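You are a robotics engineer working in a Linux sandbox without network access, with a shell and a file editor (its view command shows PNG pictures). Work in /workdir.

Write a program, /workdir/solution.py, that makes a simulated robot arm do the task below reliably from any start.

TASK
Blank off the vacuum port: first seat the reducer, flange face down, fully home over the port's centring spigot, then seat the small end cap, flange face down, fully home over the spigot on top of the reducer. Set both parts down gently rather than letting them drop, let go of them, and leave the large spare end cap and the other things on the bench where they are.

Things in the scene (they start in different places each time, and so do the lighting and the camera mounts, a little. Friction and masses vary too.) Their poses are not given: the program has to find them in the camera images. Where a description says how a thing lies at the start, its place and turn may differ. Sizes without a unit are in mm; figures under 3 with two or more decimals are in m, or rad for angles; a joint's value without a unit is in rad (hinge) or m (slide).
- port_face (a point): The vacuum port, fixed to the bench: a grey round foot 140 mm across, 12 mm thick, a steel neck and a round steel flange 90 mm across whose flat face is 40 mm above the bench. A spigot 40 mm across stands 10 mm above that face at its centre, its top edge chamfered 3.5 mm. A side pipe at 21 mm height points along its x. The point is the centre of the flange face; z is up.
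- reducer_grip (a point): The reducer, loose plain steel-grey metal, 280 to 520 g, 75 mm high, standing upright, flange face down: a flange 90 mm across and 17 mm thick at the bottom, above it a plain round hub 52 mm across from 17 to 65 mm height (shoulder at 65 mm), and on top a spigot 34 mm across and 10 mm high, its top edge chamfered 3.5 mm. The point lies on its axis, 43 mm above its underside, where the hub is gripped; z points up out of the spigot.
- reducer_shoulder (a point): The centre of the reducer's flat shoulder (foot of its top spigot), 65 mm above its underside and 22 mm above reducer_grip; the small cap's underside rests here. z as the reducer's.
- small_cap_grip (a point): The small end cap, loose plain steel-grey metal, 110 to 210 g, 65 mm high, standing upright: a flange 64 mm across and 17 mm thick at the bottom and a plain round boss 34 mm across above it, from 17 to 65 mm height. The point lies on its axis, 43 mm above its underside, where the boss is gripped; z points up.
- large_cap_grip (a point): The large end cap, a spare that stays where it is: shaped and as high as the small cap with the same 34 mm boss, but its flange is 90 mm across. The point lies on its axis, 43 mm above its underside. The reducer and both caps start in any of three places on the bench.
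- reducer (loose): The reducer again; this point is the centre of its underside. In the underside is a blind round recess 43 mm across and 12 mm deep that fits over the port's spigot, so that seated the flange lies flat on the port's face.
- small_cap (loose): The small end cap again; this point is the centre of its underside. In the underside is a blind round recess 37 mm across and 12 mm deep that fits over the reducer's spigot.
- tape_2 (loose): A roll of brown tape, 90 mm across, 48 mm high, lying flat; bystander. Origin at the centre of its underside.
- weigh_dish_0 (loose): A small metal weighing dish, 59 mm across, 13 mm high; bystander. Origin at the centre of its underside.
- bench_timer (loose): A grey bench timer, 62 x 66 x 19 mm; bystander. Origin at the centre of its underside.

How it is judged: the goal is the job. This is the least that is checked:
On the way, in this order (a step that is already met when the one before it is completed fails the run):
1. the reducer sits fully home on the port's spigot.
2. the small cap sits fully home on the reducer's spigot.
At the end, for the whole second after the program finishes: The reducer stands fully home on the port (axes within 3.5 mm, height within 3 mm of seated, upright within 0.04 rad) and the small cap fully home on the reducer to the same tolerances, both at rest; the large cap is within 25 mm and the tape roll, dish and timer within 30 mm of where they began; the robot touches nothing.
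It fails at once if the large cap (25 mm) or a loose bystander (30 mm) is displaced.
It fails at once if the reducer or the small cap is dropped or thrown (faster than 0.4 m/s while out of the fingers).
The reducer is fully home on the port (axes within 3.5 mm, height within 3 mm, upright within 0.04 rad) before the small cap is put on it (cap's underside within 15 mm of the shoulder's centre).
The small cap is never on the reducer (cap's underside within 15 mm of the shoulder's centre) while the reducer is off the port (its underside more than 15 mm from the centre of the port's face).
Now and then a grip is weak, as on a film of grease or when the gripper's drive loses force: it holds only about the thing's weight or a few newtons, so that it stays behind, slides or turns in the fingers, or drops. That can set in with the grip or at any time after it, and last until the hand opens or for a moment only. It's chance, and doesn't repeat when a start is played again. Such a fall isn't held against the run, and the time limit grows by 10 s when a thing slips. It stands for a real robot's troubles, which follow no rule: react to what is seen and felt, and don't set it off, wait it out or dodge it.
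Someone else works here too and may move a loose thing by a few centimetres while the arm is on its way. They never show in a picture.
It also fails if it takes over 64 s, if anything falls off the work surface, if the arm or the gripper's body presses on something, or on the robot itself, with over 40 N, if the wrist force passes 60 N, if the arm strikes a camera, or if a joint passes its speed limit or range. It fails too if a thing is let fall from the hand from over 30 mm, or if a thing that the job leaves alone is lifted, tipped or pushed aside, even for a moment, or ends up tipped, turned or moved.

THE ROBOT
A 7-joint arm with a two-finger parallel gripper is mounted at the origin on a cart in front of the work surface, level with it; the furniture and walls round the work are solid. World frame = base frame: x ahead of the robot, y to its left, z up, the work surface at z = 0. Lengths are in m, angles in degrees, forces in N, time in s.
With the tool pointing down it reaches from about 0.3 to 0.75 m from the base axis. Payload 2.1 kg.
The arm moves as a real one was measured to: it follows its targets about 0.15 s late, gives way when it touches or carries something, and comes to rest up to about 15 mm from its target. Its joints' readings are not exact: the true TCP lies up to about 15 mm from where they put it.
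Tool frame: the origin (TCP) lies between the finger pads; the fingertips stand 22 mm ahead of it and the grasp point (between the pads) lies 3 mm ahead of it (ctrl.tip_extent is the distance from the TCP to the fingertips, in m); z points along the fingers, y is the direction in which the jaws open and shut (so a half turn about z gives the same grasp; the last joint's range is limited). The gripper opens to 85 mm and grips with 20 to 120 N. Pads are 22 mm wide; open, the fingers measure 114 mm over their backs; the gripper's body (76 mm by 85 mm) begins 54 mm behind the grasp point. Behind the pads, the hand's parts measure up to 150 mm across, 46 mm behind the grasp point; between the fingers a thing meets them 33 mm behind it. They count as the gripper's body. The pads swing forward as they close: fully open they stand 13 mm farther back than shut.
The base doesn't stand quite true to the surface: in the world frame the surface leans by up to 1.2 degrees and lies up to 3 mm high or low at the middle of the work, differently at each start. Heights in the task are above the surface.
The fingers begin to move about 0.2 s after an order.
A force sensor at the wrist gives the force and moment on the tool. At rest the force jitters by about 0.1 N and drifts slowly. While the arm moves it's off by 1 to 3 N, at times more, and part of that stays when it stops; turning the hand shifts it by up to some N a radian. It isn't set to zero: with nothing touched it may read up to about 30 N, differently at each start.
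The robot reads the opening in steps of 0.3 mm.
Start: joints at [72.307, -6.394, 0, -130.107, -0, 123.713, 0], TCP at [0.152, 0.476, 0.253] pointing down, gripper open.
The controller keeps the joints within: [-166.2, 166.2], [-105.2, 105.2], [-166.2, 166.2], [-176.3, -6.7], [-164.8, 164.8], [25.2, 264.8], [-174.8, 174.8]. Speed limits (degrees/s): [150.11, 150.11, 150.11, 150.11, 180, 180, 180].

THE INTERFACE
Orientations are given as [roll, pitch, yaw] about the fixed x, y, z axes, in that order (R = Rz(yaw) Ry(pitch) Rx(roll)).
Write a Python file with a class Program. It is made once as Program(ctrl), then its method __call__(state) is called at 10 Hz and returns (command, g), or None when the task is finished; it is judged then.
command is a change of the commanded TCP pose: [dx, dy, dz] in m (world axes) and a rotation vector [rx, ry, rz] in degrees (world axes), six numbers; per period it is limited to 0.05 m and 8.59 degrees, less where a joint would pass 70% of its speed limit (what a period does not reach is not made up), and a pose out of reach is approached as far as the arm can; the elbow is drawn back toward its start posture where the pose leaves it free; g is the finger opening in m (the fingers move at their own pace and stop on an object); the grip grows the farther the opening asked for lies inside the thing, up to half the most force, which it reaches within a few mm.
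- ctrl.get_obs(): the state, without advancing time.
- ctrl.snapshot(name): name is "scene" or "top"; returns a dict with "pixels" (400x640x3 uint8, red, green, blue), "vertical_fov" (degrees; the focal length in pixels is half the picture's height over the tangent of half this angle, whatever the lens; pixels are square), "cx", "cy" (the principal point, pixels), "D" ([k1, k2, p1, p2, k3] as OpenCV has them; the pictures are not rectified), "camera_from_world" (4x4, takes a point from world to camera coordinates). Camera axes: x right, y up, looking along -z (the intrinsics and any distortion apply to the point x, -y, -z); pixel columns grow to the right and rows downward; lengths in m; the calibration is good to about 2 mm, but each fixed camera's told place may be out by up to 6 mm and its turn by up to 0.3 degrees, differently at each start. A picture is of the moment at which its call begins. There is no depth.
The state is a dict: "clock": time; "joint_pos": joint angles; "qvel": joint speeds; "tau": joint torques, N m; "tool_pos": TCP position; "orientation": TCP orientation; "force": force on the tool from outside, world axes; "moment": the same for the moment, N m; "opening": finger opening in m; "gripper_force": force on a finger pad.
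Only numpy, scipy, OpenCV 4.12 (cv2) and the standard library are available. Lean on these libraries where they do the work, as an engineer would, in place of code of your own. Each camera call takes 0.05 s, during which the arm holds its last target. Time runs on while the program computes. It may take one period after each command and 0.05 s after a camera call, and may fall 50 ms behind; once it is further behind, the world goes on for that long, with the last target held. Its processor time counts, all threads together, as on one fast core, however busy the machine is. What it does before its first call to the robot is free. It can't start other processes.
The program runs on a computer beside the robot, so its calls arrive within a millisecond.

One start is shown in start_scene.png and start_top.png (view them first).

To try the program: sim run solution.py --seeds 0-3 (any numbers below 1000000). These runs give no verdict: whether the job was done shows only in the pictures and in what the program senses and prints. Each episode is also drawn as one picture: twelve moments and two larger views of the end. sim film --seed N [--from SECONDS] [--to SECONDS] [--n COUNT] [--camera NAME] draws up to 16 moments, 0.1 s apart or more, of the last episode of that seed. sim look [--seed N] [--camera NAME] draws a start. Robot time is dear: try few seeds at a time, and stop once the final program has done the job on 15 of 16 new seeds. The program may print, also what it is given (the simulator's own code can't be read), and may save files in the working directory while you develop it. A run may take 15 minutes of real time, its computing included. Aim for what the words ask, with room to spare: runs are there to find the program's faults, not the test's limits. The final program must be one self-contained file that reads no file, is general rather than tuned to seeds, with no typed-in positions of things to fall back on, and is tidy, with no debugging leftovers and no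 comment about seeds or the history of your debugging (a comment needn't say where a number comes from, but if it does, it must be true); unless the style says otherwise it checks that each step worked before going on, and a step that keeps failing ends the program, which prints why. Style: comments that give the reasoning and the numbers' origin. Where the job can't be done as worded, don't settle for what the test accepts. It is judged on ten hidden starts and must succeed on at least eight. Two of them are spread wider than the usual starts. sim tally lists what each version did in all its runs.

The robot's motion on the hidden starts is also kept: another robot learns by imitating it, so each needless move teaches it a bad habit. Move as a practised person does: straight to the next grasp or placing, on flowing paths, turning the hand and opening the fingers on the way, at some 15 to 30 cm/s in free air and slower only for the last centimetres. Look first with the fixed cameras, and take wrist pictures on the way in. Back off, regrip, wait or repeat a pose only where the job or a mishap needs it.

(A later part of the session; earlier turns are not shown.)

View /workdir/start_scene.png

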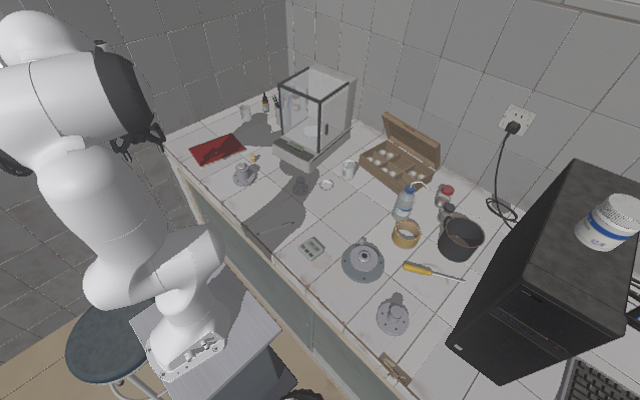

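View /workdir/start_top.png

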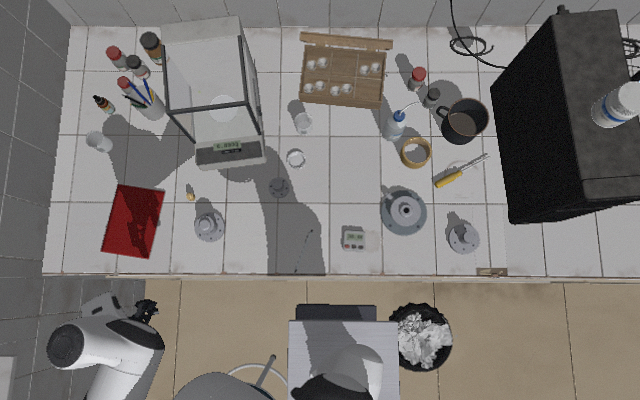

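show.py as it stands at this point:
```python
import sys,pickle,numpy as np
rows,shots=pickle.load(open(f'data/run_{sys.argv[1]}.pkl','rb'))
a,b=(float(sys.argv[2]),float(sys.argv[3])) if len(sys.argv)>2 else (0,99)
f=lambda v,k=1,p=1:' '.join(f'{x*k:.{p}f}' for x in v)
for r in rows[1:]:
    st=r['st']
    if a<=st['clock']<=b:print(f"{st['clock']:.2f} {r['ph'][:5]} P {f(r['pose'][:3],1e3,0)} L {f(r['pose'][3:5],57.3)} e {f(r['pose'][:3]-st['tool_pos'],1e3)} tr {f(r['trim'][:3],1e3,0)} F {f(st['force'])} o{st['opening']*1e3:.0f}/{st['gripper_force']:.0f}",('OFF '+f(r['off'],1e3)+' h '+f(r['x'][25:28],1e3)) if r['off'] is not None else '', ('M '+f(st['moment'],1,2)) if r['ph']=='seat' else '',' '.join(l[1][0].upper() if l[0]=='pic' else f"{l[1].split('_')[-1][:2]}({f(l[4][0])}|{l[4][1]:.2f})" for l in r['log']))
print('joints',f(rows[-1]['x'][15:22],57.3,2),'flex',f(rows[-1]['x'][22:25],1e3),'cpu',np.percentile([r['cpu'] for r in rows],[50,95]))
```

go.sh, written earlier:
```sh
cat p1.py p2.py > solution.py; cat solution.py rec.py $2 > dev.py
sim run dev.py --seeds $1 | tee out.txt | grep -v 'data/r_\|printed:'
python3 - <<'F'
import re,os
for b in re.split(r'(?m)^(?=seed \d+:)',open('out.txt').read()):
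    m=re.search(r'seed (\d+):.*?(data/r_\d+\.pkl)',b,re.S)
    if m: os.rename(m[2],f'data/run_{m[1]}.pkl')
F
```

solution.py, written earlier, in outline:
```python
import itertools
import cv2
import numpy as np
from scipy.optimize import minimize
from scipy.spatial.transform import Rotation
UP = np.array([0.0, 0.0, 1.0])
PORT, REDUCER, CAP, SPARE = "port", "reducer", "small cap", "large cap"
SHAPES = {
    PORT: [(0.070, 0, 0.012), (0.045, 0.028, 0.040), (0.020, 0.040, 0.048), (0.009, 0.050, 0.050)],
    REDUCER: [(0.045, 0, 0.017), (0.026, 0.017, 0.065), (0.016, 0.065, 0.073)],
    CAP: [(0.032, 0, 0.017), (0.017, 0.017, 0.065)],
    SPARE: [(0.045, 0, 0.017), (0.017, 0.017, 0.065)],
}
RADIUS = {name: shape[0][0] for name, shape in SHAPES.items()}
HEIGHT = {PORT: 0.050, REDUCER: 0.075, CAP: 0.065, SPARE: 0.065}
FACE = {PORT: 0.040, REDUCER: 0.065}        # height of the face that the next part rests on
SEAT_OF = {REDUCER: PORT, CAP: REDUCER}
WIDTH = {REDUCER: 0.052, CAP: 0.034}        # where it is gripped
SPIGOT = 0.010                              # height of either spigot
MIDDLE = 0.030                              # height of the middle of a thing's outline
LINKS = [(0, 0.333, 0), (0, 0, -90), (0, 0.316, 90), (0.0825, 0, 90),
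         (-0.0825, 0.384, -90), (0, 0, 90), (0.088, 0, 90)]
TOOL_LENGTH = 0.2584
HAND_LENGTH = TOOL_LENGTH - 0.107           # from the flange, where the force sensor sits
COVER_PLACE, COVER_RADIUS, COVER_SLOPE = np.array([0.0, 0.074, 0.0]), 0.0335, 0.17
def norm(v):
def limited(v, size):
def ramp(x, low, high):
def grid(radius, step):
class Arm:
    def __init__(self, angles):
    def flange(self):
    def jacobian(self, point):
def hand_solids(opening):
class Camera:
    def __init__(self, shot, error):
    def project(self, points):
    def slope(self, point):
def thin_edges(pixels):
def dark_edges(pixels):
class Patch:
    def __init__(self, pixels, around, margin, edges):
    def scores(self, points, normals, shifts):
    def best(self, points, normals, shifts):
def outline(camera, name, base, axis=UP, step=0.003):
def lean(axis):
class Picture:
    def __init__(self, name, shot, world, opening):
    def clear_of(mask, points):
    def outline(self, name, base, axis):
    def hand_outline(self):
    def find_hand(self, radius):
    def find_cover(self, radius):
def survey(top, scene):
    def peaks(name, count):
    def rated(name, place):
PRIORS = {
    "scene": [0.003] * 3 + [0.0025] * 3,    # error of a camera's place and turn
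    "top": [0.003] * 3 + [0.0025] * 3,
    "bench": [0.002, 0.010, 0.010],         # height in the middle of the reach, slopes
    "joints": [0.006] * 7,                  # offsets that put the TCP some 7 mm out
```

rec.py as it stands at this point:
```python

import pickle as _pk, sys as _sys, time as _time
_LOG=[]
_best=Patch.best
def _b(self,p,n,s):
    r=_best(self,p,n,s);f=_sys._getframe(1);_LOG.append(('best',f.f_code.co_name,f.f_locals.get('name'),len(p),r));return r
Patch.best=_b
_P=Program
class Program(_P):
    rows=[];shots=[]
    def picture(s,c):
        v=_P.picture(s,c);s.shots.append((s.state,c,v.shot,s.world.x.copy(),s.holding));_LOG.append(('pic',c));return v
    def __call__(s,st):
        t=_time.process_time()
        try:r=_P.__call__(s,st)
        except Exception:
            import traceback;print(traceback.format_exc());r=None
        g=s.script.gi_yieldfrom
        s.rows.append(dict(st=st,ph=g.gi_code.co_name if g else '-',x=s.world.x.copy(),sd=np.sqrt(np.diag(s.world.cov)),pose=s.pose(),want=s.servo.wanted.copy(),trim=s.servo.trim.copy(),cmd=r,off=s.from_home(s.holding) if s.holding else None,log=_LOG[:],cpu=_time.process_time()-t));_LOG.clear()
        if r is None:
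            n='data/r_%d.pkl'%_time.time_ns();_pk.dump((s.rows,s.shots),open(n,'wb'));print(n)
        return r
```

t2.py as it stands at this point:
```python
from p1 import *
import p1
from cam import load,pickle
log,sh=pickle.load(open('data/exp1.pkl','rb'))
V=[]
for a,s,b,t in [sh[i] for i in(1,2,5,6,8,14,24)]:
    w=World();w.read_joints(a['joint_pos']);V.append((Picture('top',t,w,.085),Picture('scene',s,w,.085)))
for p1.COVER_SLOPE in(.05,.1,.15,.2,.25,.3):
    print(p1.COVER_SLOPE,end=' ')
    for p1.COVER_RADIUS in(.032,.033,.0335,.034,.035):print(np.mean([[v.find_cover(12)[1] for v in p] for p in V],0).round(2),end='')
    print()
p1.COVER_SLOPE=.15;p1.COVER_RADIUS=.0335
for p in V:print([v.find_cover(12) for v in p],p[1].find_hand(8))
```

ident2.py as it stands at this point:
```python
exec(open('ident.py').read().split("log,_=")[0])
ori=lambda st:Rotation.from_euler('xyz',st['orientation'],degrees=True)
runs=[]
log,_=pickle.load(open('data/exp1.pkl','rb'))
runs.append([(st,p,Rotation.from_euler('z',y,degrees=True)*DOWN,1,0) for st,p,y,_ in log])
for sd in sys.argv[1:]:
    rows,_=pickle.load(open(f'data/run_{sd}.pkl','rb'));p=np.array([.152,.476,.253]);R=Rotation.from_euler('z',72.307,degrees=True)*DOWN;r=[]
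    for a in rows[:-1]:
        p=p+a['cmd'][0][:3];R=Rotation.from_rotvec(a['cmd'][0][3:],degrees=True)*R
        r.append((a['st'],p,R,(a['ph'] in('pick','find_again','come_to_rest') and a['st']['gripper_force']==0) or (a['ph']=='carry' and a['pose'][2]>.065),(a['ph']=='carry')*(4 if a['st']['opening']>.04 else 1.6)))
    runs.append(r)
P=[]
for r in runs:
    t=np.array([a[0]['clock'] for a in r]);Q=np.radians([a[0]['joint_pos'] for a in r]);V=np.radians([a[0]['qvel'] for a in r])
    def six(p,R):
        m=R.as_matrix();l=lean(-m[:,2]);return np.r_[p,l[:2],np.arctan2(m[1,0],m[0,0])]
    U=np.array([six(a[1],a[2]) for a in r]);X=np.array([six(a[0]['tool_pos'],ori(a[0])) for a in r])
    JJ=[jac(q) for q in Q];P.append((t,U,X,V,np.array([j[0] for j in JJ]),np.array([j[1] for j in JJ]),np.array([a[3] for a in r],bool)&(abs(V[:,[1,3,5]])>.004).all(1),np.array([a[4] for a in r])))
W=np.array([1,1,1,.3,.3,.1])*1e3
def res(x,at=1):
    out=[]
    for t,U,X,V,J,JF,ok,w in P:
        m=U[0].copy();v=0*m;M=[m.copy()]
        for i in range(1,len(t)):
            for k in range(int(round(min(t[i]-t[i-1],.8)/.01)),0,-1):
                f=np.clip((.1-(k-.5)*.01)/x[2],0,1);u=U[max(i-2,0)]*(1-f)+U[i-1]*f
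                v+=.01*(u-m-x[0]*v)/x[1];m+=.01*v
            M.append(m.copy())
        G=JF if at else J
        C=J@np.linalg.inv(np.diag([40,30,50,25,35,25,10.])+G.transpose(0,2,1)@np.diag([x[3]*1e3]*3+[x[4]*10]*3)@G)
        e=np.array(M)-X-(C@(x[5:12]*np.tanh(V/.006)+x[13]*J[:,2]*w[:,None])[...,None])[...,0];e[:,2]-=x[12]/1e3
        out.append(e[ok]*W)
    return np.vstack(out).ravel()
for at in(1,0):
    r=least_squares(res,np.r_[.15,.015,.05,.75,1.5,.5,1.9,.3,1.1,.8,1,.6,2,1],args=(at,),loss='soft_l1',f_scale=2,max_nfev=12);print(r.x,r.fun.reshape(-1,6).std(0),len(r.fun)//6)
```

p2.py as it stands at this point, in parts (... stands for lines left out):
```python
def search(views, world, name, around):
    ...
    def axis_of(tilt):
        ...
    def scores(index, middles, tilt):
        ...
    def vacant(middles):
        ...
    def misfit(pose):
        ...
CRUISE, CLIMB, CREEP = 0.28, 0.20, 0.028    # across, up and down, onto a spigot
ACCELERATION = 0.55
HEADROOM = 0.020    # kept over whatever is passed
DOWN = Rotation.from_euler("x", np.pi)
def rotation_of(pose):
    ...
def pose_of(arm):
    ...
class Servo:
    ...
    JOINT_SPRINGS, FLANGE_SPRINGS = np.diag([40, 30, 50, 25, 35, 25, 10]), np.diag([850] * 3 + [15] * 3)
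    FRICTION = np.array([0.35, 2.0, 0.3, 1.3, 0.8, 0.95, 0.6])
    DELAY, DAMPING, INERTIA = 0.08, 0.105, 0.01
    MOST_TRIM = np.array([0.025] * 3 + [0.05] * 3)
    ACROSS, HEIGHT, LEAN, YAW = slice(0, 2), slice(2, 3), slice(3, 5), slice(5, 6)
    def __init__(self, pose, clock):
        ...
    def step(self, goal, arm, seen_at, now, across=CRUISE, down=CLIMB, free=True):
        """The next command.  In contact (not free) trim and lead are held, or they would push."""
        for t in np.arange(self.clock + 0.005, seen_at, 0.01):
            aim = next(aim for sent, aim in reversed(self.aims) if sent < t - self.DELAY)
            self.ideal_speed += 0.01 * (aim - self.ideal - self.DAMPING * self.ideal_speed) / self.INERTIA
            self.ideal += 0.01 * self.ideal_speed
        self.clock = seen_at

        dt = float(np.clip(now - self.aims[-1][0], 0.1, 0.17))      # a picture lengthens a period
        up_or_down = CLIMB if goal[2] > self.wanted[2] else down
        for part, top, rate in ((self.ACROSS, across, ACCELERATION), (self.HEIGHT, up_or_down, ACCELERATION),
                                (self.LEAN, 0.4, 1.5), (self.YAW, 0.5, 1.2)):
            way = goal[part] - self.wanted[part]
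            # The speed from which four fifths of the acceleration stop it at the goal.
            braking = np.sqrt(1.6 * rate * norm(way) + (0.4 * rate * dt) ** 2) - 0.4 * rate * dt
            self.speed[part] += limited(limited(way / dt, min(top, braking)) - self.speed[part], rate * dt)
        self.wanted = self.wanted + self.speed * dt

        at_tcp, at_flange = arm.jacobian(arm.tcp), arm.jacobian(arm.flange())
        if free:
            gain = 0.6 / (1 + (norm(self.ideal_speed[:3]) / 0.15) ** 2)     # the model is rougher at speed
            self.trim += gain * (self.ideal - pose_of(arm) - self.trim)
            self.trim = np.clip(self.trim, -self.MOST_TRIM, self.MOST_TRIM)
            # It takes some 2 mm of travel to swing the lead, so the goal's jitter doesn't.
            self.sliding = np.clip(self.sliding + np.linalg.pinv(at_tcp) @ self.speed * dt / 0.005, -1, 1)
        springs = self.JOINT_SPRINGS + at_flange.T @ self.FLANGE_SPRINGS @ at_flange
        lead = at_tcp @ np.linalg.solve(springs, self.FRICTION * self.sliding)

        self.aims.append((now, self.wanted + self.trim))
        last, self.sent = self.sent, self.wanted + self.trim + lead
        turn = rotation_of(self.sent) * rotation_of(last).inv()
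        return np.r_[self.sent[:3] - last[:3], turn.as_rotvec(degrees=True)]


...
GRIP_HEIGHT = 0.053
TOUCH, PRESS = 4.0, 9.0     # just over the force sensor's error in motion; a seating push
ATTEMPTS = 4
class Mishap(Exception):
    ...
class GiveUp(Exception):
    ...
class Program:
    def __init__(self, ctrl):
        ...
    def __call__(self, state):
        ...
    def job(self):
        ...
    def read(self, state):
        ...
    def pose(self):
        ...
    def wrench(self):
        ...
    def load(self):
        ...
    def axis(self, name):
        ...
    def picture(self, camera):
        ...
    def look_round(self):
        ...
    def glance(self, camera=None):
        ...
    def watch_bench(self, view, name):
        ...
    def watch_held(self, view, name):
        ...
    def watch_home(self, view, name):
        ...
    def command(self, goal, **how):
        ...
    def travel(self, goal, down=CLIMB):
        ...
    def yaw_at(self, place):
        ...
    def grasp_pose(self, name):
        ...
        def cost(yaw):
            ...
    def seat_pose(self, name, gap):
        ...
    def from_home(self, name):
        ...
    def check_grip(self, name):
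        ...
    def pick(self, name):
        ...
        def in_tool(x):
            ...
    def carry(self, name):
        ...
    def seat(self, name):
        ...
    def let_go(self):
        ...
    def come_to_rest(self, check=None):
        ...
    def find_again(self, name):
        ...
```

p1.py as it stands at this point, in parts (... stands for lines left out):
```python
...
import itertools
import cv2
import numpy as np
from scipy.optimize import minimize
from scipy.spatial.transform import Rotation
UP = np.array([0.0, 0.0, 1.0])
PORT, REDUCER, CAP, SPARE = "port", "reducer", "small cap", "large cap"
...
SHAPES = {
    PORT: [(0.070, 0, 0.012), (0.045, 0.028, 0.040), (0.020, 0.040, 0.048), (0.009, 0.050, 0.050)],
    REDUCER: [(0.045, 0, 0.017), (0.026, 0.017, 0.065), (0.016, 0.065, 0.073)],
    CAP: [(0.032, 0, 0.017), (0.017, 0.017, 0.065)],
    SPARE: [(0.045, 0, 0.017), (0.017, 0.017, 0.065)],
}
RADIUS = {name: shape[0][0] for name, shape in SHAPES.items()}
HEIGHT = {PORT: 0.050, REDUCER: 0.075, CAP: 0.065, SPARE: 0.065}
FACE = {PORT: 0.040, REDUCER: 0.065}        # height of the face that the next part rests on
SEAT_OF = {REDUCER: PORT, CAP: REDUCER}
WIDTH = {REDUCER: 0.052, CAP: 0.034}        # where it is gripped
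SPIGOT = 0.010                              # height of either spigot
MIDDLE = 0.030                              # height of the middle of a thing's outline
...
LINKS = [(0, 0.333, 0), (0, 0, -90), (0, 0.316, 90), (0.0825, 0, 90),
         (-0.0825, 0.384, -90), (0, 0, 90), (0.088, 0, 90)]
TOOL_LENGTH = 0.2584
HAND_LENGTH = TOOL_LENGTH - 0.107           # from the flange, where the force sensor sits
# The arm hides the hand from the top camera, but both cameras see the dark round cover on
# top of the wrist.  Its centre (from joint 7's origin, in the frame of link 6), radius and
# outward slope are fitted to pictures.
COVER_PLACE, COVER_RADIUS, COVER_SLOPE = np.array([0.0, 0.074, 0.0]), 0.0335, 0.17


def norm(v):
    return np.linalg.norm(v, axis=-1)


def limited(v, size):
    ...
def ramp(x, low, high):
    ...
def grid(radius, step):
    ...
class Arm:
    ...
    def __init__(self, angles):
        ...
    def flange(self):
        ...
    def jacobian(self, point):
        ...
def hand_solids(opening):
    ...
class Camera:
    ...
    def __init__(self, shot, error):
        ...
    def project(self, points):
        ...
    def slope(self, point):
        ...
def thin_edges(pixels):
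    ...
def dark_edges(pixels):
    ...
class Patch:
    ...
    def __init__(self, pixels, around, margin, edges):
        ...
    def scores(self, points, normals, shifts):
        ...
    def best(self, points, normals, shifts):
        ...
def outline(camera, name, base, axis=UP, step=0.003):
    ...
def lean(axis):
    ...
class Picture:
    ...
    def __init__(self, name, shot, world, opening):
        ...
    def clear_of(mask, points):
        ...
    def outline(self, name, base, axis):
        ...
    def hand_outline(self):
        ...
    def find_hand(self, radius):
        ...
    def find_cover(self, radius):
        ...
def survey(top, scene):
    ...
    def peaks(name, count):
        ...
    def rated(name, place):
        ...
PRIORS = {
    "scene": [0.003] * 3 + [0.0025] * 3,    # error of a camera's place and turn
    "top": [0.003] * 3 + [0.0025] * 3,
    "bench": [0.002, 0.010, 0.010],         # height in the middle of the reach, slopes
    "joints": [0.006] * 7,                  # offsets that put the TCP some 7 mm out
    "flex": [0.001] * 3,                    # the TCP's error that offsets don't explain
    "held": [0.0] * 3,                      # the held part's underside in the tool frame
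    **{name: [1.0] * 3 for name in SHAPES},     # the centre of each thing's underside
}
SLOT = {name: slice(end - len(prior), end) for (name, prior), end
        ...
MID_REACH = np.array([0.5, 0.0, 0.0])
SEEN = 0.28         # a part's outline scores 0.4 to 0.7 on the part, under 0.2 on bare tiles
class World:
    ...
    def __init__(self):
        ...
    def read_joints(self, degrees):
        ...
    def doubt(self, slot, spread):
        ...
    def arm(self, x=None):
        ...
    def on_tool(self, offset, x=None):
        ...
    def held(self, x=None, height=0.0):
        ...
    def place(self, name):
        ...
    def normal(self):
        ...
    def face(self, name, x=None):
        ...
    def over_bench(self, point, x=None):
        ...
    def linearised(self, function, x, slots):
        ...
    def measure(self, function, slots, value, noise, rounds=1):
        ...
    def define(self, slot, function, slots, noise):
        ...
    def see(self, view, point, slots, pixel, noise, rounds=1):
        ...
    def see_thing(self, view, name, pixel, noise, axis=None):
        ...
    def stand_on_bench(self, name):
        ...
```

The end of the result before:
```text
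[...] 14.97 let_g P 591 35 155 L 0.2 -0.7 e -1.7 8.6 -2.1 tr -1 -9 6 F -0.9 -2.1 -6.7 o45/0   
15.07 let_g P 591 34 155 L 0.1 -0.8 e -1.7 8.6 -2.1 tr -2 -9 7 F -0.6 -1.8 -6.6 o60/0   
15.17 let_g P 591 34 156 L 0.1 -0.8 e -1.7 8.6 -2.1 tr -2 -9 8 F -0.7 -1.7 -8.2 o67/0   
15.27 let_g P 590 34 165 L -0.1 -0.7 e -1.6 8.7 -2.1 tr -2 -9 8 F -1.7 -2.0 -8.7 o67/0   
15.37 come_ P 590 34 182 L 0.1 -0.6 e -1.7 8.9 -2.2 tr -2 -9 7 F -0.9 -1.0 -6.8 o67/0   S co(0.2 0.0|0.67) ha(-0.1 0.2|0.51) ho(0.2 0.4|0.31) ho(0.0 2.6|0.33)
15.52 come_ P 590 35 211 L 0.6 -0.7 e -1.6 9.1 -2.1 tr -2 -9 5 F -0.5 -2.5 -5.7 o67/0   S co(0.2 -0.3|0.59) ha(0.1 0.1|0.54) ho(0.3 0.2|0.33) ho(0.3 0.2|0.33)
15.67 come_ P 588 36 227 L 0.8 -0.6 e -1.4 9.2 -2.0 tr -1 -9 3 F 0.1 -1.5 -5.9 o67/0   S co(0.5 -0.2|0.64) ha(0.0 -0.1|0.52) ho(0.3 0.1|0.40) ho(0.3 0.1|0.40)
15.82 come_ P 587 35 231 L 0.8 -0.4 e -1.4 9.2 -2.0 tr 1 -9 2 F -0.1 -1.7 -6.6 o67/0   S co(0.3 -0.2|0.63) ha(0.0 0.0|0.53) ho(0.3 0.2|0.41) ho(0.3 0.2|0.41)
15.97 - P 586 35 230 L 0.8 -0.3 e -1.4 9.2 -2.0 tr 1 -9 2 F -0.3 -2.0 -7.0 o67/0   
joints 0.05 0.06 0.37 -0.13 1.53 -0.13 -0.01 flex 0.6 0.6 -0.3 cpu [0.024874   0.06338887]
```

```bash
cd /workdir; python3 - <<'E'
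s=open('rec.py').read()
s=s.replace("_pk.dump((s.rows,s.shots),open(n,'wb'));print(n)","_pk.dump(s.rows,open(n,'wb'));print(n)\n            for i in range(0,len(s.shots),40):_pk.dump(s.shots[i:i+40],open(n+'.%04d'%i,'wb'))")
open('rec.py','w').write(s)
s=open('go.sh').read()
s=s.replace("import re,os","import re,os,glob,pickle").replace("if m: os.rename(m[2],f'data/run_{m[1]}.pkl')","""if m:
        F=sorted(glob.glob(m[2]+'*'));L=[pickle.load(open(f,'rb')) for f in F];pickle.dump((L[0],sum(L[1:],[])),open(f'data/run_{m[1]}.pkl','wb'));[os.remove(f) for f in F]""")
open('go.sh','w').write(s)
E
rm -f data/r_*; df -h . | tail -1
cat > cal.py <<'E'
from solution import *
import solution as S,pickle,sys
np.set_printoptions(precision=2,suppress=True,linewidth=170)
runs=[]
_,sh=pickle.load(open('data/exp1.pkl','rb'))
runs.append([x for a,s,b,t in sh[:26] for x in((b,'top',t,None),(a,'scene',s,None))])
for sd in sys.argv[1:]:runs.append([(s[0],s[1],s[2],s[4]) for s in pickle.load(open(f'data/run_{sd}.pkl','rb'))[1]])
sp=np.concatenate(list(PRIORS.values()));sp[sp==0]=1;sp[22:25]=.0003;N=len(sp);NC=6+3;B=[]
for r in runs:
    w=World();w.read_joints(r[0][0]['joint_pos']);vs=[Picture(c,s,w,.085) for _,c,s,_ in r[:2]];f=survey(*vs)
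    for n in f:
        for v in vs:w.see_thing(v,n,f[n][v.name],.2)
        w.stand_on_bench(n)
    P=w.cov.copy();P[25:28,25:28]=np.eye(3);H=[];Y=[];K=[]
    for st,c,s,h in r[2:]:
        w.read_joints(st['joint_pos']);v=Picture(c,s,w,st['opening'])
        for k,(find,pt,th) in enumerate([(v.find_cover,lambda x:w.arm(x).cover,.55),(v.find_hand,lambda x:w.on_tool(-.05*UP,x),.42)][:1+(c=='scene')]):
            d,sc=find(10)
            if sc<th:continue
            _,J=w.linearised(lambda x:Camera(s,x[SLOT[c]]).project(pt(x)),w.x,(c,'joints','flex'));C=np.zeros((2,NC))
            C[:,3*k:3*k+3]=v.camera.slope(pt(w.x))@(v.arm.frame if k else v.arm.cover_frame)/1e3
            C[:,6]=-J[:,16]*st['tau'][1]/1e4;C[:,7]=-J[:,18]*st['tau'][3]/1e4;C[:,8]=J[:,15:22]@np.radians(st['qvel'])/1e3
            H.append(np.c_[C,J]);Y.append(d);K.append(k+2*(c=='top'))
    B.append((np.vstack(H),np.concatenate(Y),P,np.array(K)))
for pri in([10,10,10,.01,.01,.01,.01,.01,.01],[10,10,10,.01,.01,3,3,3,20],[10,10,10,3,3,3,3,3,20]):
    n=NC+N*len(B);A=np.zeros((n,n));b=np.zeros(n);A[:NC,:NC]=np.diag(1/np.square(pri))
    for i,(H,Y,P,K) in enumerate(B):
        ix=np.r_[:NC,NC+i*N:NC+(i+1)*N];A[np.ix_(ix,ix)]+=H.T@H/.25;b[ix]+=H.T@Y/.25;A[np.ix_(ix[NC:],ix[NC:])]+=np.linalg.inv(P)
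    x=np.linalg.solve(A,b);print('cal',x[:NC],'+-',np.sqrt(np.diag(np.linalg.inv(A)))[:NC])
    for i,(H,Y,P,K) in enumerate(B):
        ix=np.r_[:NC,NC+i*N:NC+(i+1)*N];e=(Y-H@x[ix]).reshape(-1,2);print('  ',np.degrees(x[ix][NC+15:NC+22]),x[ix][NC+22:NC+25]*1e3,*[np.sqrt((e[K==k]**2).mean(0)) for k in range(3)])
E
python3 cal.py 0 1 2
```

```text
/dev/vda        252G  2.7G   79G   4% /
cal [-0.12 -0.49  4.75 -0.   -0.    0.    0.   -0.   -0.  ] +- [0.59 0.47 0.56 0.01 0.01 0.01 0.01 0.01 0.01]
   [ 0.09  0.16  0.28 -0.11  0.16 -0.26 -0.  ] [ 0.07 -0.01 -0.15] [0.13 0.11] [0.16 0.16] [0.08 0.07]
   [ 0.07  0.33  0.26 -0.05  0.35 -0.13 -0.  ] [-0.2   0.14  0.08] [0.2  0.15] [0.14 0.12] [0.18 0.18]
   [ 0.27  0.2   0.38 -0.19  0.36  0.12 -0.  ] [-0.16  0.24 -0.61] [0.18 0.14] [0.1  0.14] [0.11 0.1 ]
   [ 0.23  0.27  0.34 -0.1   0.39 -0.04 -0.  ] [-0.16  0.27  0.17] [0.2  0.19] [0.21 0.17] [0.23 0.22]
cal [-0.04 -1.26  4.85 -0.   -0.    1.11  0.45 -0.25 -0.84] +- [0.61 1.12 0.57 0.01 0.01 1.36 0.37 0.9  0.47]
   [ 0.1   0.06  0.27 -0.1   0.16 -0.28 -0.  ] [ 0.06 -0.01 -0.06] [0.13 0.11] [0.16 0.16] [0.08 0.07]
   [ 0.1   0.17  0.23 -0.05  0.35 -0.18 -0.  ] [-0.18  0.17  0.08] [0.2  0.15] [0.15 0.13] [0.2  0.16]
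   [ 0.29  0.07  0.36 -0.21  0.37  0.11 -0.  ] [-0.14  0.27 -0.54] [0.19 0.15] [0.11 0.16] [0.13 0.08]
   [ 0.25  0.12  0.31 -0.12  0.4  -0.05 -0.  ] [-0.14  0.27  0.22] [0.2  0.17] [0.19 0.16] [0.18 0.19]
cal [-0.21 -1.37  4.79 -0.54 -0.36  1.07  0.48 -0.35 -0.78] +- [0.62 1.12 0.59 0.34 0.36 1.39 0.37 0.91 0.47]
   [ 0.11  0.06  0.25 -0.09  0.11 -0.27 -0.  ] [ 0.05 -0.01 -0.04] [0.12 0.11] [0.12 0.15] [0.08 0.07]
   [ 0.08  0.17  0.25 -0.04  0.31 -0.16 -0.  ] [-0.15  0.17  0.1 ] [0.2  0.15] [0.15 0.12] [0.19 0.14]
   [ 0.29  0.07  0.36 -0.19  0.35  0.13 -0.  ] [-0.14  0.27 -0.54] [0.19 0.15] [0.11 0.16] [0.12 0.08]
   [ 0.26  0.11  0.31 -0.11  0.38 -0.04 -0.  ] [-0.14  0.27  0.21] [0.2  0.18] [0.18 0.16] [0.18 0.19]
```

```bash
cd /workdir; python3 ident2.py 1 2 2>/dev/null | head -1; sed -i 's/np.array(\[0.0, 0.074, 0.0\])/np.array([0.0, 0.0735, 0.0053])/' p1.py
python3 - <<'E'
s=open('p2.py').read()
s=s.replace('''            self.sliding = np.clip(self.sliding + np.linalg.pinv(at_tcp) @ self.speed * dt / 0.005, -1, 1)
''','''            # It fades in a joint that should stand still, which would otherwise creep on.
            driven = np.linalg.pinv(at_tcp) @ self.speed / 0.005
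            self.sliding = np.clip(self.sliding + (driven - 1.5 * self.sliding) * dt, -1, 1)
''').replace("self.FRICTION * self.sliding)","0.85 * self.FRICTION * self.sliding)    # better short than past")
open('p2.py','w').write(s)
E
bash go.sh 3-4; python3 show.py 3 0 12| cut -c1-200
```

```text
[0.096 0.009 0.366 0.827 1.531 0.491 1.983 0.396 1.331 0.913 0.968 0.593 2.296 1.001] [2.791 1.782 2.161 2.001 1.938 1.817] 142
seed 3: ran (26.39 s, 1.24 s of it while the program computed)
  peaks (forces smoothed over 0.04 s; joint_speed as a share of its limit): {'wrist_N': 8.16, 'joint_speed': 0.41}; upsets: ['reducer was moved 25 mm at 2.5 s']
    The reducer would not go over its spigot.
    Both parts are home.
seed 4: ran (19.42 s, 0.47 s of it while the program computed)
  peaks (forces smoothed over 0.04 s; joint_speed as a share of its limit): {'wrist_N': 11.09, 'joint_speed': 0.47}
    Both parts are home.
seed 3 drawn, picture: /workdir/pics/film_31_3.png
seed 4 drawn, picture: /workdir/pics/film_31_4.png
2 run
0.53 pick P 146 475 247 L -0.8 0.3 e -5.9 -1.0 -4.0 tr 5 1 3 F 2.1 -0.0 0.3 o85/0   S co(8.4 -5.7|0.14) ha(-0.2 0.3|0.42) be(-0.1 0.0|0.65) be(-0.1 0.0|0.65)
0.68 pick P 153 468 246 L -0.8 -0.2 e -5.9 -0.9 -4.0 tr 5 -1 4 F 1.7 1.6 0.3 o85/0   T co(0.3 -0.1|0.51) be(0.1 -0.2|0.64) be(0.1 -0.2|0.64)
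0.83 pick P 168 446 247 L -0.9 -0.4 e -5.8 -0.6 -3.7 tr 5 -2 5 F 2.1 2.6 -1.1 o85/0   S co(5.6 -4.3|0.11) ha(-0.2 -0.2|0.45) be(-0.1 0.0|0.66) be(-0.1 0.0|0.66)
0.98 pick P 186 412 249 L -0.8 -0.4 e -5.5 -0.1 -3.4 tr 4 -2 5 F 2.9 0.6 -0.3 o85/0   S co(9.1 -1.7|0.20) ha(-0.1 -0.3|0.41) be(0.0 0.0|0.65) be(0.0 0.0|0.65)
1.13 pick P 203 371 251 L -0.5 -0.5 e -5.0 0.0 -3.3 tr 3 -3 5 F 2.5 0.3 -0.7 o85/0   T co(0.2 -0.3|0.63) be(0.1 -0.1|0.66) be(0.1 -0.1|0.66)
1.28 pick P 219 331 252 L 0.1 -0.7 e -4.7 0.3 -3.2 tr 3 -4 5 F 2.8 -0.6 -0.1 o85/0   S co(-0.2 -0.6|0.38) ha(0.3 0.0|0.31) be(0.0 0.0|0.66) be(0.0 0.0|0.66)
1.43 pick P 233 289 253 L -0.1 -0.6 e -4.3 0.7 -2.6 tr 2 -4 5 F 3.3 -0.0 1.0 o85/0   S co(0.0 -0.5|0.51) ha(0.0 -0.3|0.46) be(0.0 0.0|0.64) be(0.0 0.0|0.64)
1.58 pick P 247 248 253 L -0.3 -0.5 e -4.2 1.3 -2.6 tr 2 -4 4 F 1.5 -1.2 1.0 o85/0   T co(-0.4 0.2|0.59) be(0.1 -0.1|0.66) be(0.2 -0.1|0.66)
1.73 pick P 262 209 254 L -0.2 -0.6 e -3.8 2.0 -2.0 tr 2 -4 4 F 4.2 -1.5 1.8 o85/0   S co(0.4 -0.2|0.44) ha(-0.1 -0.4|0.56) be(0.0 0.0|0.65) be(0.0 0.0|0.65)
1.88 pick P 276 169 246 L 0.0 -0.5 e -3.4 2.5 -1.6 tr 2 -4 4 F 2.1 -1.7 -1.4 o85/0   S co(-0.2 -0.1|0.58) ha(0.0 -0.3|0.58) be(0.0 0.0|0.66) be(0.0 0.0|0.66)
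2.03 pick P 289 129 233 L 0.4 -0.4 e -3.1 2.8 -1.5 tr 2 -4 3 F 0.9 -0.3 0.5 o85/0   T co(0.1 0.0|0.70) be(0.2 -0.0|0.65) be(0.2 0.0|0.65)
2.18 pick P 303 92 221 L 1.0 -0.7 e -2.7 3.8 -0.8 tr 2 -4 2 F 2.2 -0.8 -0.7 o85/0   S co(-0.5 -0.2|0.58) ha(-0.1 -0.6|0.58) be(0.0 -0.1|0.65) be(0.0 -0.1|0.65)
2.33 pick P 318 55 210 L 1.4 -1.4 e -2.3 4.3 -0.7 tr 3 -4 1 F 3.2 -0.2 0.4 o85/0   S co(-0.3 0.2|0.59) ha(0.1 -0.1|0.60) be(-0.1 0.0|0.64) be(-0.1 0.0|0.64)
2.48 pick P 333 20 195 L 1.6 -1.7 e -1.9 4.5 -0.5 tr 4 -5 1 F 1.5 -1.2 -0.6 o85/0   T co(0.3 -0.3|0.70) be(-1.1 1.1|0.09) be(-7.0 4.0|0.62) be(0.0 -0.1|0.63)
2.63 pick P 351 -18 182 L 1.3 -1.5 e -1.4 4.9 -0.6 tr 4 -6 0 F 3.9 -0.3 -1.6 o85/0   S co(-0.3 0.3|0.63) ha(0.2 0.0|0.56) be(-1.5 -0.2|0.03) be(-8.2 -2.0|0.59) be(0.0 0.1|0.62)
2.78 pick P 370 -60 171 L 0.5 -1.4 e -0.8 5.2 -0.6 tr 4 -6 -0 F 2.7 -2.0 0.3 o85/0   S co(-0.3 0.2|0.71) ha(0.3 0.1|0.54) be(0.1 0.1|0.62) be(0.1 0.1|0.62)
2.93 pick P 384 -101 155 L 0.1 -1.3 e -0.2 5.4 -0.6 tr 4 -7 -1 F 2.3 -1.6 -0.4 o85/0   T co(0.2 -0.5|0.71)
3.08 pick P 393 -133 138 L 0.4 -0.9 e 0.3 5.4 -0.7 tr 4 -7 -1 F 0.5 -1.8 -0.9 o85/0   S co(-0.1 -0.1|0.73) ha(0.3 0.1|0.54) be(-0.1 0.1|0.47) be(-0.1 0.1|0.47)
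3.23 pick P 401 -153 125 L 0.7 -0.6 e 0.5 5.4 -0.7 tr 5 -8 -2 F 2.5 -1.9 -0.2 o85/0   S co(-0.4 -0.3|0.62) ha(0.1 0.1|0.56) be(-0.1 0.1|0.38) be(-0.1 0.1|0.38)
3.38 pick P 409 -166 114 L 0.1 -0.2 e 0.9 5.4 -0.9 tr 4 -8 -2 F 2.5 -1.6 0.6 o85/0   T co(0.3 -0.8|0.75)
3.53 pick P 411 -167 97 L 0.2 -0.3 e 0.7 5.1 -1.1 tr 3 -8 -2 F 2.1 0.1 0.3 o85/0   S co(-0.1 0.0|0.74) ha(0.1 0.2|0.55) be(-0.1 0.1|0.38) be(-0.1 0.2|0.38)
3.68 pick P 409 -166 75 L 0.1 -0.3 e 0.2 5.0 -1.3 tr 3 -9 -2 F 2.6 0.1 0.4 o85/0   S co(-0.4 0.0|0.54) ha(0.0 0.2|0.58) be(-0.1 0.1|0.39) be(-0.1 0.1|0.39)
3.83 pick P 407 -169 55 L -0.8 0.0 e 0.6 4.9 -1.5 tr 3 -8 -0 F 2.7 0.3 -0.6 o85/0   T co(0.2 -0.9|0.77)
3.98 pick P 406 -172 45 L -1.3 0.3 e 0.5 4.9 -1.6 tr 3 -6 2 F 2.3 -0.7 -0.3 o85/0   
4.08 pick P 407 -172 44 L -1.3 0.2 e 0.5 5.0 -1.6 tr 3 -4 4 F 2.1 -0.2 0.3 o85/0   
4.18 pick P 409 -173 45 L -1.1 -0.0 e 0.5 5.0 -1.6 tr 3 -4 4 F 2.8 -0.3 -0.5 o73/0   
4.28 pick P 411 -172 46 L -0.7 -0.4 e 0.5 5.1 -1.7 tr 3 -4 4 F 2.2 0.3 -0.6 o59/0   
4.38 pick P 413 -170 48 L -0.4 -0.9 e 0.5 5.1 -1.7 tr 3 -4 4 F 2.3 -0.4 -3.5 o50/63   
4.48 carry P 412 -170 48 L -0.1 -0.9 e 0.5 4.9 -1.5 tr 0 -2 7 F 1.9 0.1 -0.1 o50/64 OFF -178.9 -195.7 -41.5 h -2.1 -0.0 48.4  S co(0.1 -0.4|0.83) ha(0.1 0.2|0.55) he(0.2 -0.6|0.41) he(-0.2 1.7|0.41)
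4.63 carry P 412 -171 48 L -0.0 -0.9 e 0.5 4.8 -1.4 tr -1 -1 8 F 1.5 0.0 -3.1 o50/64 OFF -178.4 -195.6 -41.2 h -1.5 0.0 48.5  S co(-0.1 -0.4|0.82) ha(0.1 0.2|0.55) he(0.2 -0.4|0.42) he(0.2 -0.3|0.42)
4.78 carry P 411 -168 56 L -0.2 -0.2 e 0.9 4.9 -1.5 tr -2 -1 10 F 2.0 -1.0 -5.9 o50/63 OFF -180.3 -193.2 -33.6 h -1.7 0.0 48.3  T co(0.0 -0.5|0.76)
4.93 carry P 413 -163 80 L 0.1 -0.1 e 1.0 5.2 -1.7 tr -3 -2 11 F 2.9 0.6 -5.6 o50/63 OFF -178.3 -187.8 -9.1 h -1.5 -0.0 48.1  S co(-0.5 0.2|0.58) ha(0.0 0.1|0.53) he(-0.1 -0.4|0.42) he(-0.1 -0.4|0.42)
5.08 carry P 412 -162 113 L 0.7 -0.6 e 1.3 5.5 -1.8 tr -4 -3 11 F 2.8 -1.6 -3.4 o50/63 OFF -178.2 -186.7 23.6 h -1.2 -0.0 47.8  S co(-0.4 0.2|0.58) ha(0.0 0.1|0.56) he(-0.1 -0.5|0.39) he(-0.1 -0.4|0.3
5.23 carry P 414 -156 139 L 1.5 -1.4 e 1.4 5.4 -1.7 tr -4 -4 9 F 1.2 -3.1 -2.1 o50/63 OFF -176.1 -180.0 50.2 h -1.1 -0.0 47.9  T co(0.2 0.0|0.74)
5.38 carry P 426 -139 149 L 1.4 -1.7 e 1.2 5.9 -1.6 tr -3 -5 8 F 2.6 -0.7 -2.9 o50/64 OFF -163.9 -162.3 59.7 h -1.0 -0.0 47.9  S co(-0.5 -0.2|0.75) ha(0.0 -0.1|0.53) he(-0.3 -0.4|0.40) he(-0.3 -0.4|0.
5.53 carry P 447 -114 147 L 0.4 -1.4 e 0.8 6.2 -1.9 tr -2 -5 7 F 1.8 -0.1 -4.4 o50/64 OFF -142.8 -138.7 58.0 h -0.9 -0.1 47.8  S co(-0.2 0.2|0.70) ha(0.1 0.1|0.53) he(-0.2 -0.1|0.39) he(-0.2 -0.1|0.39
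5.68 carry P 477 -84 144 L -0.0 -1.2 e 0.5 6.3 -2.1 tr -1 -5 7 F 2.1 0.5 -3.5 o50/63 OFF -112.7 -108.7 54.8 h -0.9 -0.1 47.9  T co(0.3 -0.2|0.75)
5.83 carry P 508 -53 141 L -0.2 -1.1 e 0.1 6.7 -2.3 tr 0 -5 6 F 2.9 0.3 -4.6 o50/63 OFF -81.5 -77.8 52.1 h -0.9 -0.1 47.9  S co(-0.2 0.0|0.62) ha(0.0 0.0|0.55)
5.98 carry P 538 -23 140 L -0.2 -1.1 e -0.2 7.0 -2.4 tr 1 -5 6 F 2.6 0.9 -4.0 o50/63 OFF -52.1 -48.0 50.7 h -0.9 -0.1 47.9  S co(-0.2 -0.1|0.60) ha(0.1 -0.1|0.53)
6.13 carry P 562 1 138 L -0.2 -1.0 e -0.4 7.1 -2.5 tr 2 -6 7 F 3.5 -0.1 -3.7 o50/63 OFF -27.9 -23.4 48.9 h -0.9 -0.1 47.9  T co(0.2 -0.1|0.77)
6.28 carry P 580 17 130 L -0.2 -1.1 e -0.7 7.3 -2.8 tr 2 -6 7 F 2.9 1.1 -3.8 o50/63 OFF -10.4 -7.8 41.2 h -0.9 -0.1 47.9  S co(-0.2 0.1|0.63) ha(0.0 0.1|0.51)
6.43 carry P 589 25 120 L -0.3 -0.8 e -0.8 7.3 -2.9 tr 2 -6 9 F 3.4 0.2 -4.9 o50/63 OFF -0.9 -0.1 30.4 h -0.9 -0.1 47.9  S co(0.1 0.1|0.64) ha(0.0 0.0|0.49)
6.58 carry P 592 27 111 L -0.4 -0.3 e -0.8 7.2 -2.9 tr 2 -6 10 F 2.7 0.3 -4.3 o50/63 OFF 1.7 1.5 22.2 h -0.9 -0.1 47.9  T co(0.3 -0.1|0.78)
6.73 seat P 591 26 107 L -0.3 0.1 e -0.8 7.2 -2.9 tr 2 -6 11 F 2.6 -0.1 -4.5 o50/63 OFF 0.2 0.7 17.9 h -0.9 -0.1 47.9 M -0.00 -0.02 -0.01 S co(0.2 0.0|0.67) ha(0.0 0.0|0.51)
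6.88 seat P 592 25 106 L -0.1 0.0 e -0.8 7.2 -2.9 tr 1 -6 10 F 2.3 -0.3 -4.4 o50/63 OFF 0.7 0.4 17.0 h -0.9 -0.1 47.9 M -0.02 -0.04 -0.01 
6.98 seat P 592 25 105 L -0.0 -0.1 e -0.8 7.2 -2.9 tr 0 -7 9 F 2.6 -0.1 -3.9 o50/63 OFF 1.5 0.5 16.2 h -0.9 -0.1 47.9 M -0.01 -0.04 -0.01 
7.08 seat P 593 25 103 L 0.1 -0.3 e -0.9 7.2 -2.9 tr -0 -7 9 F 3.0 -0.3 -3.7 o50/63 OFF 1.9 0.6 13.8 h -0.9 -0.1 47.9 M -0.02 -0.06 -0.01 
7.18 seat P 592 25 99 L 0.1 -0.4 e -0.9 7.2 -2.9 tr -0 -7 9 F 2.2 -2.1 -2.2 o50/64 OFF 1.1 0.7 9.9 h -0.9 -0.1 47.9 M -0.86 0.14 0.01 
7.28 seat P 591 25 95 L 0.2 -0.4 e -0.9 7.2 -2.8 tr -0 -7 9 F 2.7 -0.9 -4.3 o50/64 OFF 0.1 0.1 6.1 h -0.9 -0.1 47.9 M -0.08 -0.02 -0.02 
7.38 seat P 591 25 93 L 0.3 -0.7 e -0.9 7.2 -2.8 tr -0 -7 9 F 3.2 -0.3 -2.1 o50/64 OFF 0.6 0.5 4.2 h -0.9 -0.1 47.9 M -0.04 -0.19 -0.03 
7.48 seat P 591 25 93 L 0.4 -0.8 e -0.9 7.3 -2.8 tr -0 -7 9 F 0.6 -0.8 3.0 o50/64 OFF 1.0 0.8 4.1 h -0.9 -0.1 47.9 M -0.39 0.42 -0.05 
7.58 seat P 591 25 93 L 0.5 -0.8 e -0.9 7.3 -2.8 tr -0 -7 9 F -0.4 -1.2 6.4 o50/65 OFF 1.1 0.8 4.0 h -0.9 -0.1 47.9 M -0.59 0.68 -0.05 
7.68 seat P 592 25 93 L 0.6 -0.8 e -0.9 7.3 -2.8 tr -0 -7 9 F -1.1 -1.2 7.9 o50/65 OFF 1.3 0.9 4.0 h -0.9 -0.1 47.9 M -0.71 0.79 -0.03 
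7.78 seat P 592 25 93 L 0.7 -0.8 e -0.9 7.3 -2.8 tr -0 -7 9 F -0.8 -1.5 7.3 o50/65 OFF 1.3 0.9 4.1 h -0.9 -0.1 47.9 M -0.75 0.75 -0.02 
7.88 seat P 592 25 93 L 0.7 -0.8 e -0.9 7.3 -2.8 tr -0 -7 9 F -0.3 -1.0 6.7 o50/65 OFF 1.4 0.7 4.1 h -0.9 -0.1 47.9 M -0.57 0.65 -0.01 
7.98 seat P 592 25 93 L 0.8 -0.8 e -0.9 7.3 -2.8 tr -0 -7 9 F 0.0 -0.4 5.8 o50/65 OFF 1.6 0.5 4.2 h -0.9 -0.1 47.9 M -0.40 0.55 -0.02 
8.08 seat P 592 24 93 L 0.9 -0.9 e -0.9 7.3 -2.8 tr -0 -7 9 F 0.7 -0.0 5.3 o50/65 OFF 1.9 0.3 4.3 h -0.9 -0.1 47.9 M -0.25 0.45 -0.03 
8.18 seat P 592 24 94 L 1.0 -0.9 e -0.9 7.3 -2.8 tr -0 -7 9 F 0.7 0.1 5.1 o50/64 OFF 2.1 -0.0 4.3 h -0.9 -0.1 47.9 M -0.11 0.43 -0.01 
8.28 seat P 592 23 94 L 1.1 -0.9 e -0.9 7.3 -2.8 tr -0 -7 9 F 0.9 1.0 5.0 o50/64 OFF 2.2 -0.3 4.4 h -0.9 -0.1 47.9 M -0.02 0.38 -0.01 
8.38 seat P 592 23 94 L 1.2 -1.0 e -0.9 7.3 -2.8 tr -0 -7 9 F 1.2 0.7 5.0 o50/64 OFF 2.4 -0.8 4.4 h -0.9 -0.1 47.9 M 0.02 0.27 -0.01 
8.48 seat P 593 22 94 L 1.2 -1.0 e -0.9 7.3 -2.8 tr -0 -7 9 F 0.8 1.7 4.8 o50/64 OFF 2.5 -1.3 4.5 h -0.9 -0.1 47.9 M 0.27 0.43 0.02 
8.58 seat P 593 22 94 L 1.3 -1.0 e -0.9 7.4 -2.8 tr -0 -7 9 F 0.5 2.3 5.2 o50/64 OFF 2.6 -1.4 4.5 h -0.9 -0.1 47.9 M 0.40 0.53 0.01 
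8.68 seat P 593 22 94 L 1.4 -1.0 e -0.9 7.4 -2.8 tr -0 -7 9 F 1.0 2.7 5.1 o50/64 OFF 2.5 -1.6 4.5 h -0.9 -0.1 47.9 M 0.49 0.37 0.02 
8.78 seat P 592 21 94 L 1.4 -1.0 e -0.9 7.4 -2.8 tr -0 -7 9 F 1.2 2.8 5.0 o50/64 OFF 2.1 -2.1 4.5 h -0.9 -0.1 47.9 M 0.50 0.28 0.05 
8.88 seat P 592 21 94 L 1.4 -1.0 e -0.9 7.4 -2.8 tr -0 -7 9 F 1.6 2.9 4.5 o50/64 OFF 1.7 -2.7 4.6 h -0.9 -0.1 47.9 M 0.71 0.18 0.04 
8.98 seat P 592 21 94 L 1.5 -1.0 e -0.9 7.4 -2.8 tr -0 -7 9 F 2.2 3.3 4.6 o50/64 OFF 1.5 -2.8 4.6 h -0.9 -0.1 47.9 M 0.78 0.13 0.04 
9.08 seat P 591 21 94 L 1.5 -1.1 e -0.9 7.4 -2.8 tr -0 -7 9 F 2.2 3.0 4.9 o50/64 OFF 1.5 -2.7 4.6 h -0.9 -0.1 47.9 M 0.58 0.10 0.02 
9.18 seat P 591 21 94 L 1.5 -1.2 e -0.9 7.4 -2.8 tr -0 -7 9 F 2.5 2.5 4.9 o50/64 OFF 1.4 -2.7 4.5 h -0.9 -0.1 47.9 M 0.50 -0.00 0.01 
9.28 seat P 591 21 94 L 1.5 -1.2 e -0.9 7.4 -2.8 tr -0 -7 9 F 2.5 3.0 4.9 o50/64 OFF 1.2 -2.9 4.5 h -0.9 -0.1 47.9 M 0.66 -0.05 0.04 
9.38 seat P 591 20 94 L 1.5 -1.3 e -0.9 7.4 -2.8 tr -0 -7 9 F 2.4 3.6 4.5 o50/64 OFF 0.9 -3.1 4.6 h -0.9 -0.1 47.9 M 0.85 -0.07 0.05 
9.48 seat P 591 20 94 L 1.6 -1.3 e -0.9 7.4 -2.8 tr -0 -7 9 F 2.2 3.4 5.0 o50/64 OFF 0.9 -3.1 4.6 h -0.9 -0.1 47.9 M 0.80 0.01 0.04 
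9.58 seat P 591 20 94 L 1.6 -1.3 e -0.9 7.4 -2.8 tr -0 -7 9 F 2.2 2.9 5.2 o50/64 OFF 0.9 -3.0 4.5 h -0.9 -0.1 47.9 M 0.63 0.09 0.01 
9.68 seat P 591 20 94 L 1.6 -1.3 e -0.9 7.4 -2.8 tr -0 -7 9 F 1.9 2.4 5.3 o50/64 OFF 0.8 -3.0 4.5 h -0.9 -0.1 47.9 M 0.47 0.16 0.01 
9.78 seat P 591 20 94 L 1.6 -1.3 e -0.9 7.4 -2.7 tr -0 -7 9 F 1.6 2.7 5.5 o50/64 OFF 0.8 -3.0 4.5 h -0.9 -0.1 47.9 M 0.54 0.22 -0.01 
9.88 seat P 591 20 94 L 1.6 -1.3 e -0.9 7.4 -2.7 tr -0 -7 9 F 2.2 3.2 5.5 o50/64 OFF 0.7 -3.1 4.5 h -0.9 -0.1 47.9 M 0.71 0.09 0.02 
9.98 seat P 591 20 94 L 1.6 -1.3 e -0.9 7.4 -2.7 tr -0 -7 9 F 2.8 3.4 4.9 o50/64 OFF 0.7 -3.1 4.6 h -0.9 -0.1 47.9 M 0.83 -0.10 0.04 
10.08 seat P 590 20 94 L 1.6 -1.3 e -0.9 7.4 -2.7 tr -0 -7 9 F 3.2 3.4 4.5 o50/64 OFF 0.6 -3.1 4.6 h -0.9 -0.1 47.9 M 0.77 -0.24 0.03 
10.18 seat P 590 20 94 L 1.6 -1.4 e -0.9 7.4 -2.7 tr -0 -7 9 F 3.2 2.7 4.6 o50/64 OFF 0.6 -3.0 4.6 h -0.9 -0.1 47.9 M 0.58 -0.22 0.02 
10.28 seat P 590 20 94 L 1.6 -1.4 e -0.9 7.4 -2.7 tr -0 -7 9 F 2.8 2.5 4.8 o50/64 OFF 0.6 -3.0 4.6 h -0.9 -0.1 47.9 M 0.56 -0.12 0.00 
10.38 seat P 590 20 94 L 1.6 -1.4 e -0.9 7.4 -2.7 tr -0 -7 9 F 2.7 2.9 5.0 o50/64 OFF 0.5 -3.0 4.5 h -0.9 -0.1 47.9 M 0.63 -0.09 -0.01 
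10.48 seat P 590 20 94 L 1.6 -1.4 e -0.9 7.4 -2.7 tr -0 -7 9 F 2.3 2.9 5.3 o50/64 OFF 0.6 -3.0 4.5 h -0.9 -0.1 47.9 M 0.63 0.00 -0.01 
10.58 seat P 590 20 94 L 1.7 -1.4 e -0.9 7.4 -2.7 tr -0 -7 9 F 2.4 3.3 5.5 o50/64 OFF 0.6 -3.0 4.5 h -0.9 -0.1 47.9 M 0.73 0.05 -0.02 
10.68 seat P 590 20 94 L 1.7 -1.4 e -0.9 7.4 -2.7 tr -0 -7 9 F 2.0 3.8 5.3 o50/64 OFF 0.6 -3.1 4.6 h -0.9 -0.1 47.9 M 0.91 0.12 0.01 
10.78 seat P 590 20 94 L 1.7 -1.4 e -0.9 7.4 -2.7 tr -0 -7 9 F 2.0 3.7 5.3 o50/64 OFF 0.6 -3.1 4.6 h -0.9 -0.1 47.9 M 0.86 0.12 0.01 
10.88 seat P 590 20 94 L 1.7 -1.4 e -0.9 7.4 -2.7 tr -0 -7 9 F 2.0 3.1 5.3 o50/64 OFF 0.6 -3.0 4.6 h -0.9 -0.1 47.9 M 0.70 0.14 -0.03 
10.98 seat P 590 20 94 L 1.7 -1.4 e -0.9 7.4 -2.7 tr -0 -7 9 F 2.0 2.7 5.1 o50/64 OFF 0.6 -3.0 4.6 h -0.9 -0.1 47.9 M 0.60 0.18 -0.03 
11.08 seat P 590 20 94 L 1.7 -1.4 e -0.9 7.4 -2.7 tr -0 -7 9 F 2.7 2.8 4.9 o50/64 OFF 0.5 -3.0 4.6 h -0.9 -0.1 47.9 M 0.55 -0.01 -0.03 
11.18 seat P 590 20 94 L 1.7 -1.4 e -0.9 7.4 -2.7 tr -0 -7 9 F 3.5 3.1 4.7 o50/64 OFF 0.4 -3.0 4.6 h -0.9 -0.1 47.9 M 0.64 -0.25 -0.02 
11.28 seat P 590 20 94 L 1.7 -1.5 e -0.9 7.5 -2.7 tr -0 -7 9 F 3.6 3.5 4.4 o50/64 OFF 0.3 -3.1 4.6 h -0.9 -0.1 47.9 M 0.82 -0.32 0.02 
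11.38 seat P 590 20 94 L 1.7 -1.5 e -0.9 7.5 -2.7 tr -0 -7 9 F 3.4 4.1 4.5 o50/64 OFF 0.4 -3.1 4.6 h -0.9 -0.1 47.9 M 0.98 -0.30 0.04 
11.48 seat P 590 20 94 L 1.8 -1.5 e -0.9 7.5 -2.7 tr -0 -7 9 F 3.2 3.5 4.6 o50/64 OFF 0.4 -3.1 4.6 h -0.9 -0.1 47.9 M 0.83 -0.25 0.03 
11.58 seat P 590 20 94 L 1.8 -1.5 e -0.9 7.5 -2.7 tr -0 -7 9 F 3.0 3.1 4.7 o50/64 OFF 0.4 -3.0 4.6 h -0.9 -0.1 47.9 M 0.68 -0.20 -0.01 
11.68 seat P 590 20 94 L 1.7 -1.5 e -0.9 7.5 -2.7 tr -0 -7 9 F 3.0 2.7 4.3 o50/64 OFF 0.4 -3.0 4.6 h -0.9 -0.1 47.9 M 0.58 -0.17 -0.02 
11.78 seat P 590 20 94 L 1.7 -1.5 e -0.9 7.5 -2.7 tr -0 -7 9 F 2.7 2.7 4.3 o50/64 OFF 0.4 -3.0 4.6 h -0.9 -0.1 47.9 M 0.62 -0.14 -0.03 
11.88 seat P 590 20 94 L 1.7 -1.5 e -0.9 7.5 -2.7 tr -0 -7 9 F 2.9 3.2 4.6 o50/64 OFF 0.4 -3.0 4.6 h -0.9 -0.1 47.9 M 0.72 -0.10 -0.01 
11.98 seat P 590 20 94 L 1.8 -1.5 e -0.9 7.5 -2.7 tr -0 -7 9 F 2.9 3.2 4.4 o50/64 OFF 0.4 -3.0 4.6 h -0.9 -0.1 47.9 M 0.67 -0.07 -0.03 
joints 0.29 0.31 0.30 -0.17 0.13 0.17 -0.01 flex 0.8 0.4 1.7 cpu [0.00324091 0.05675212]
```

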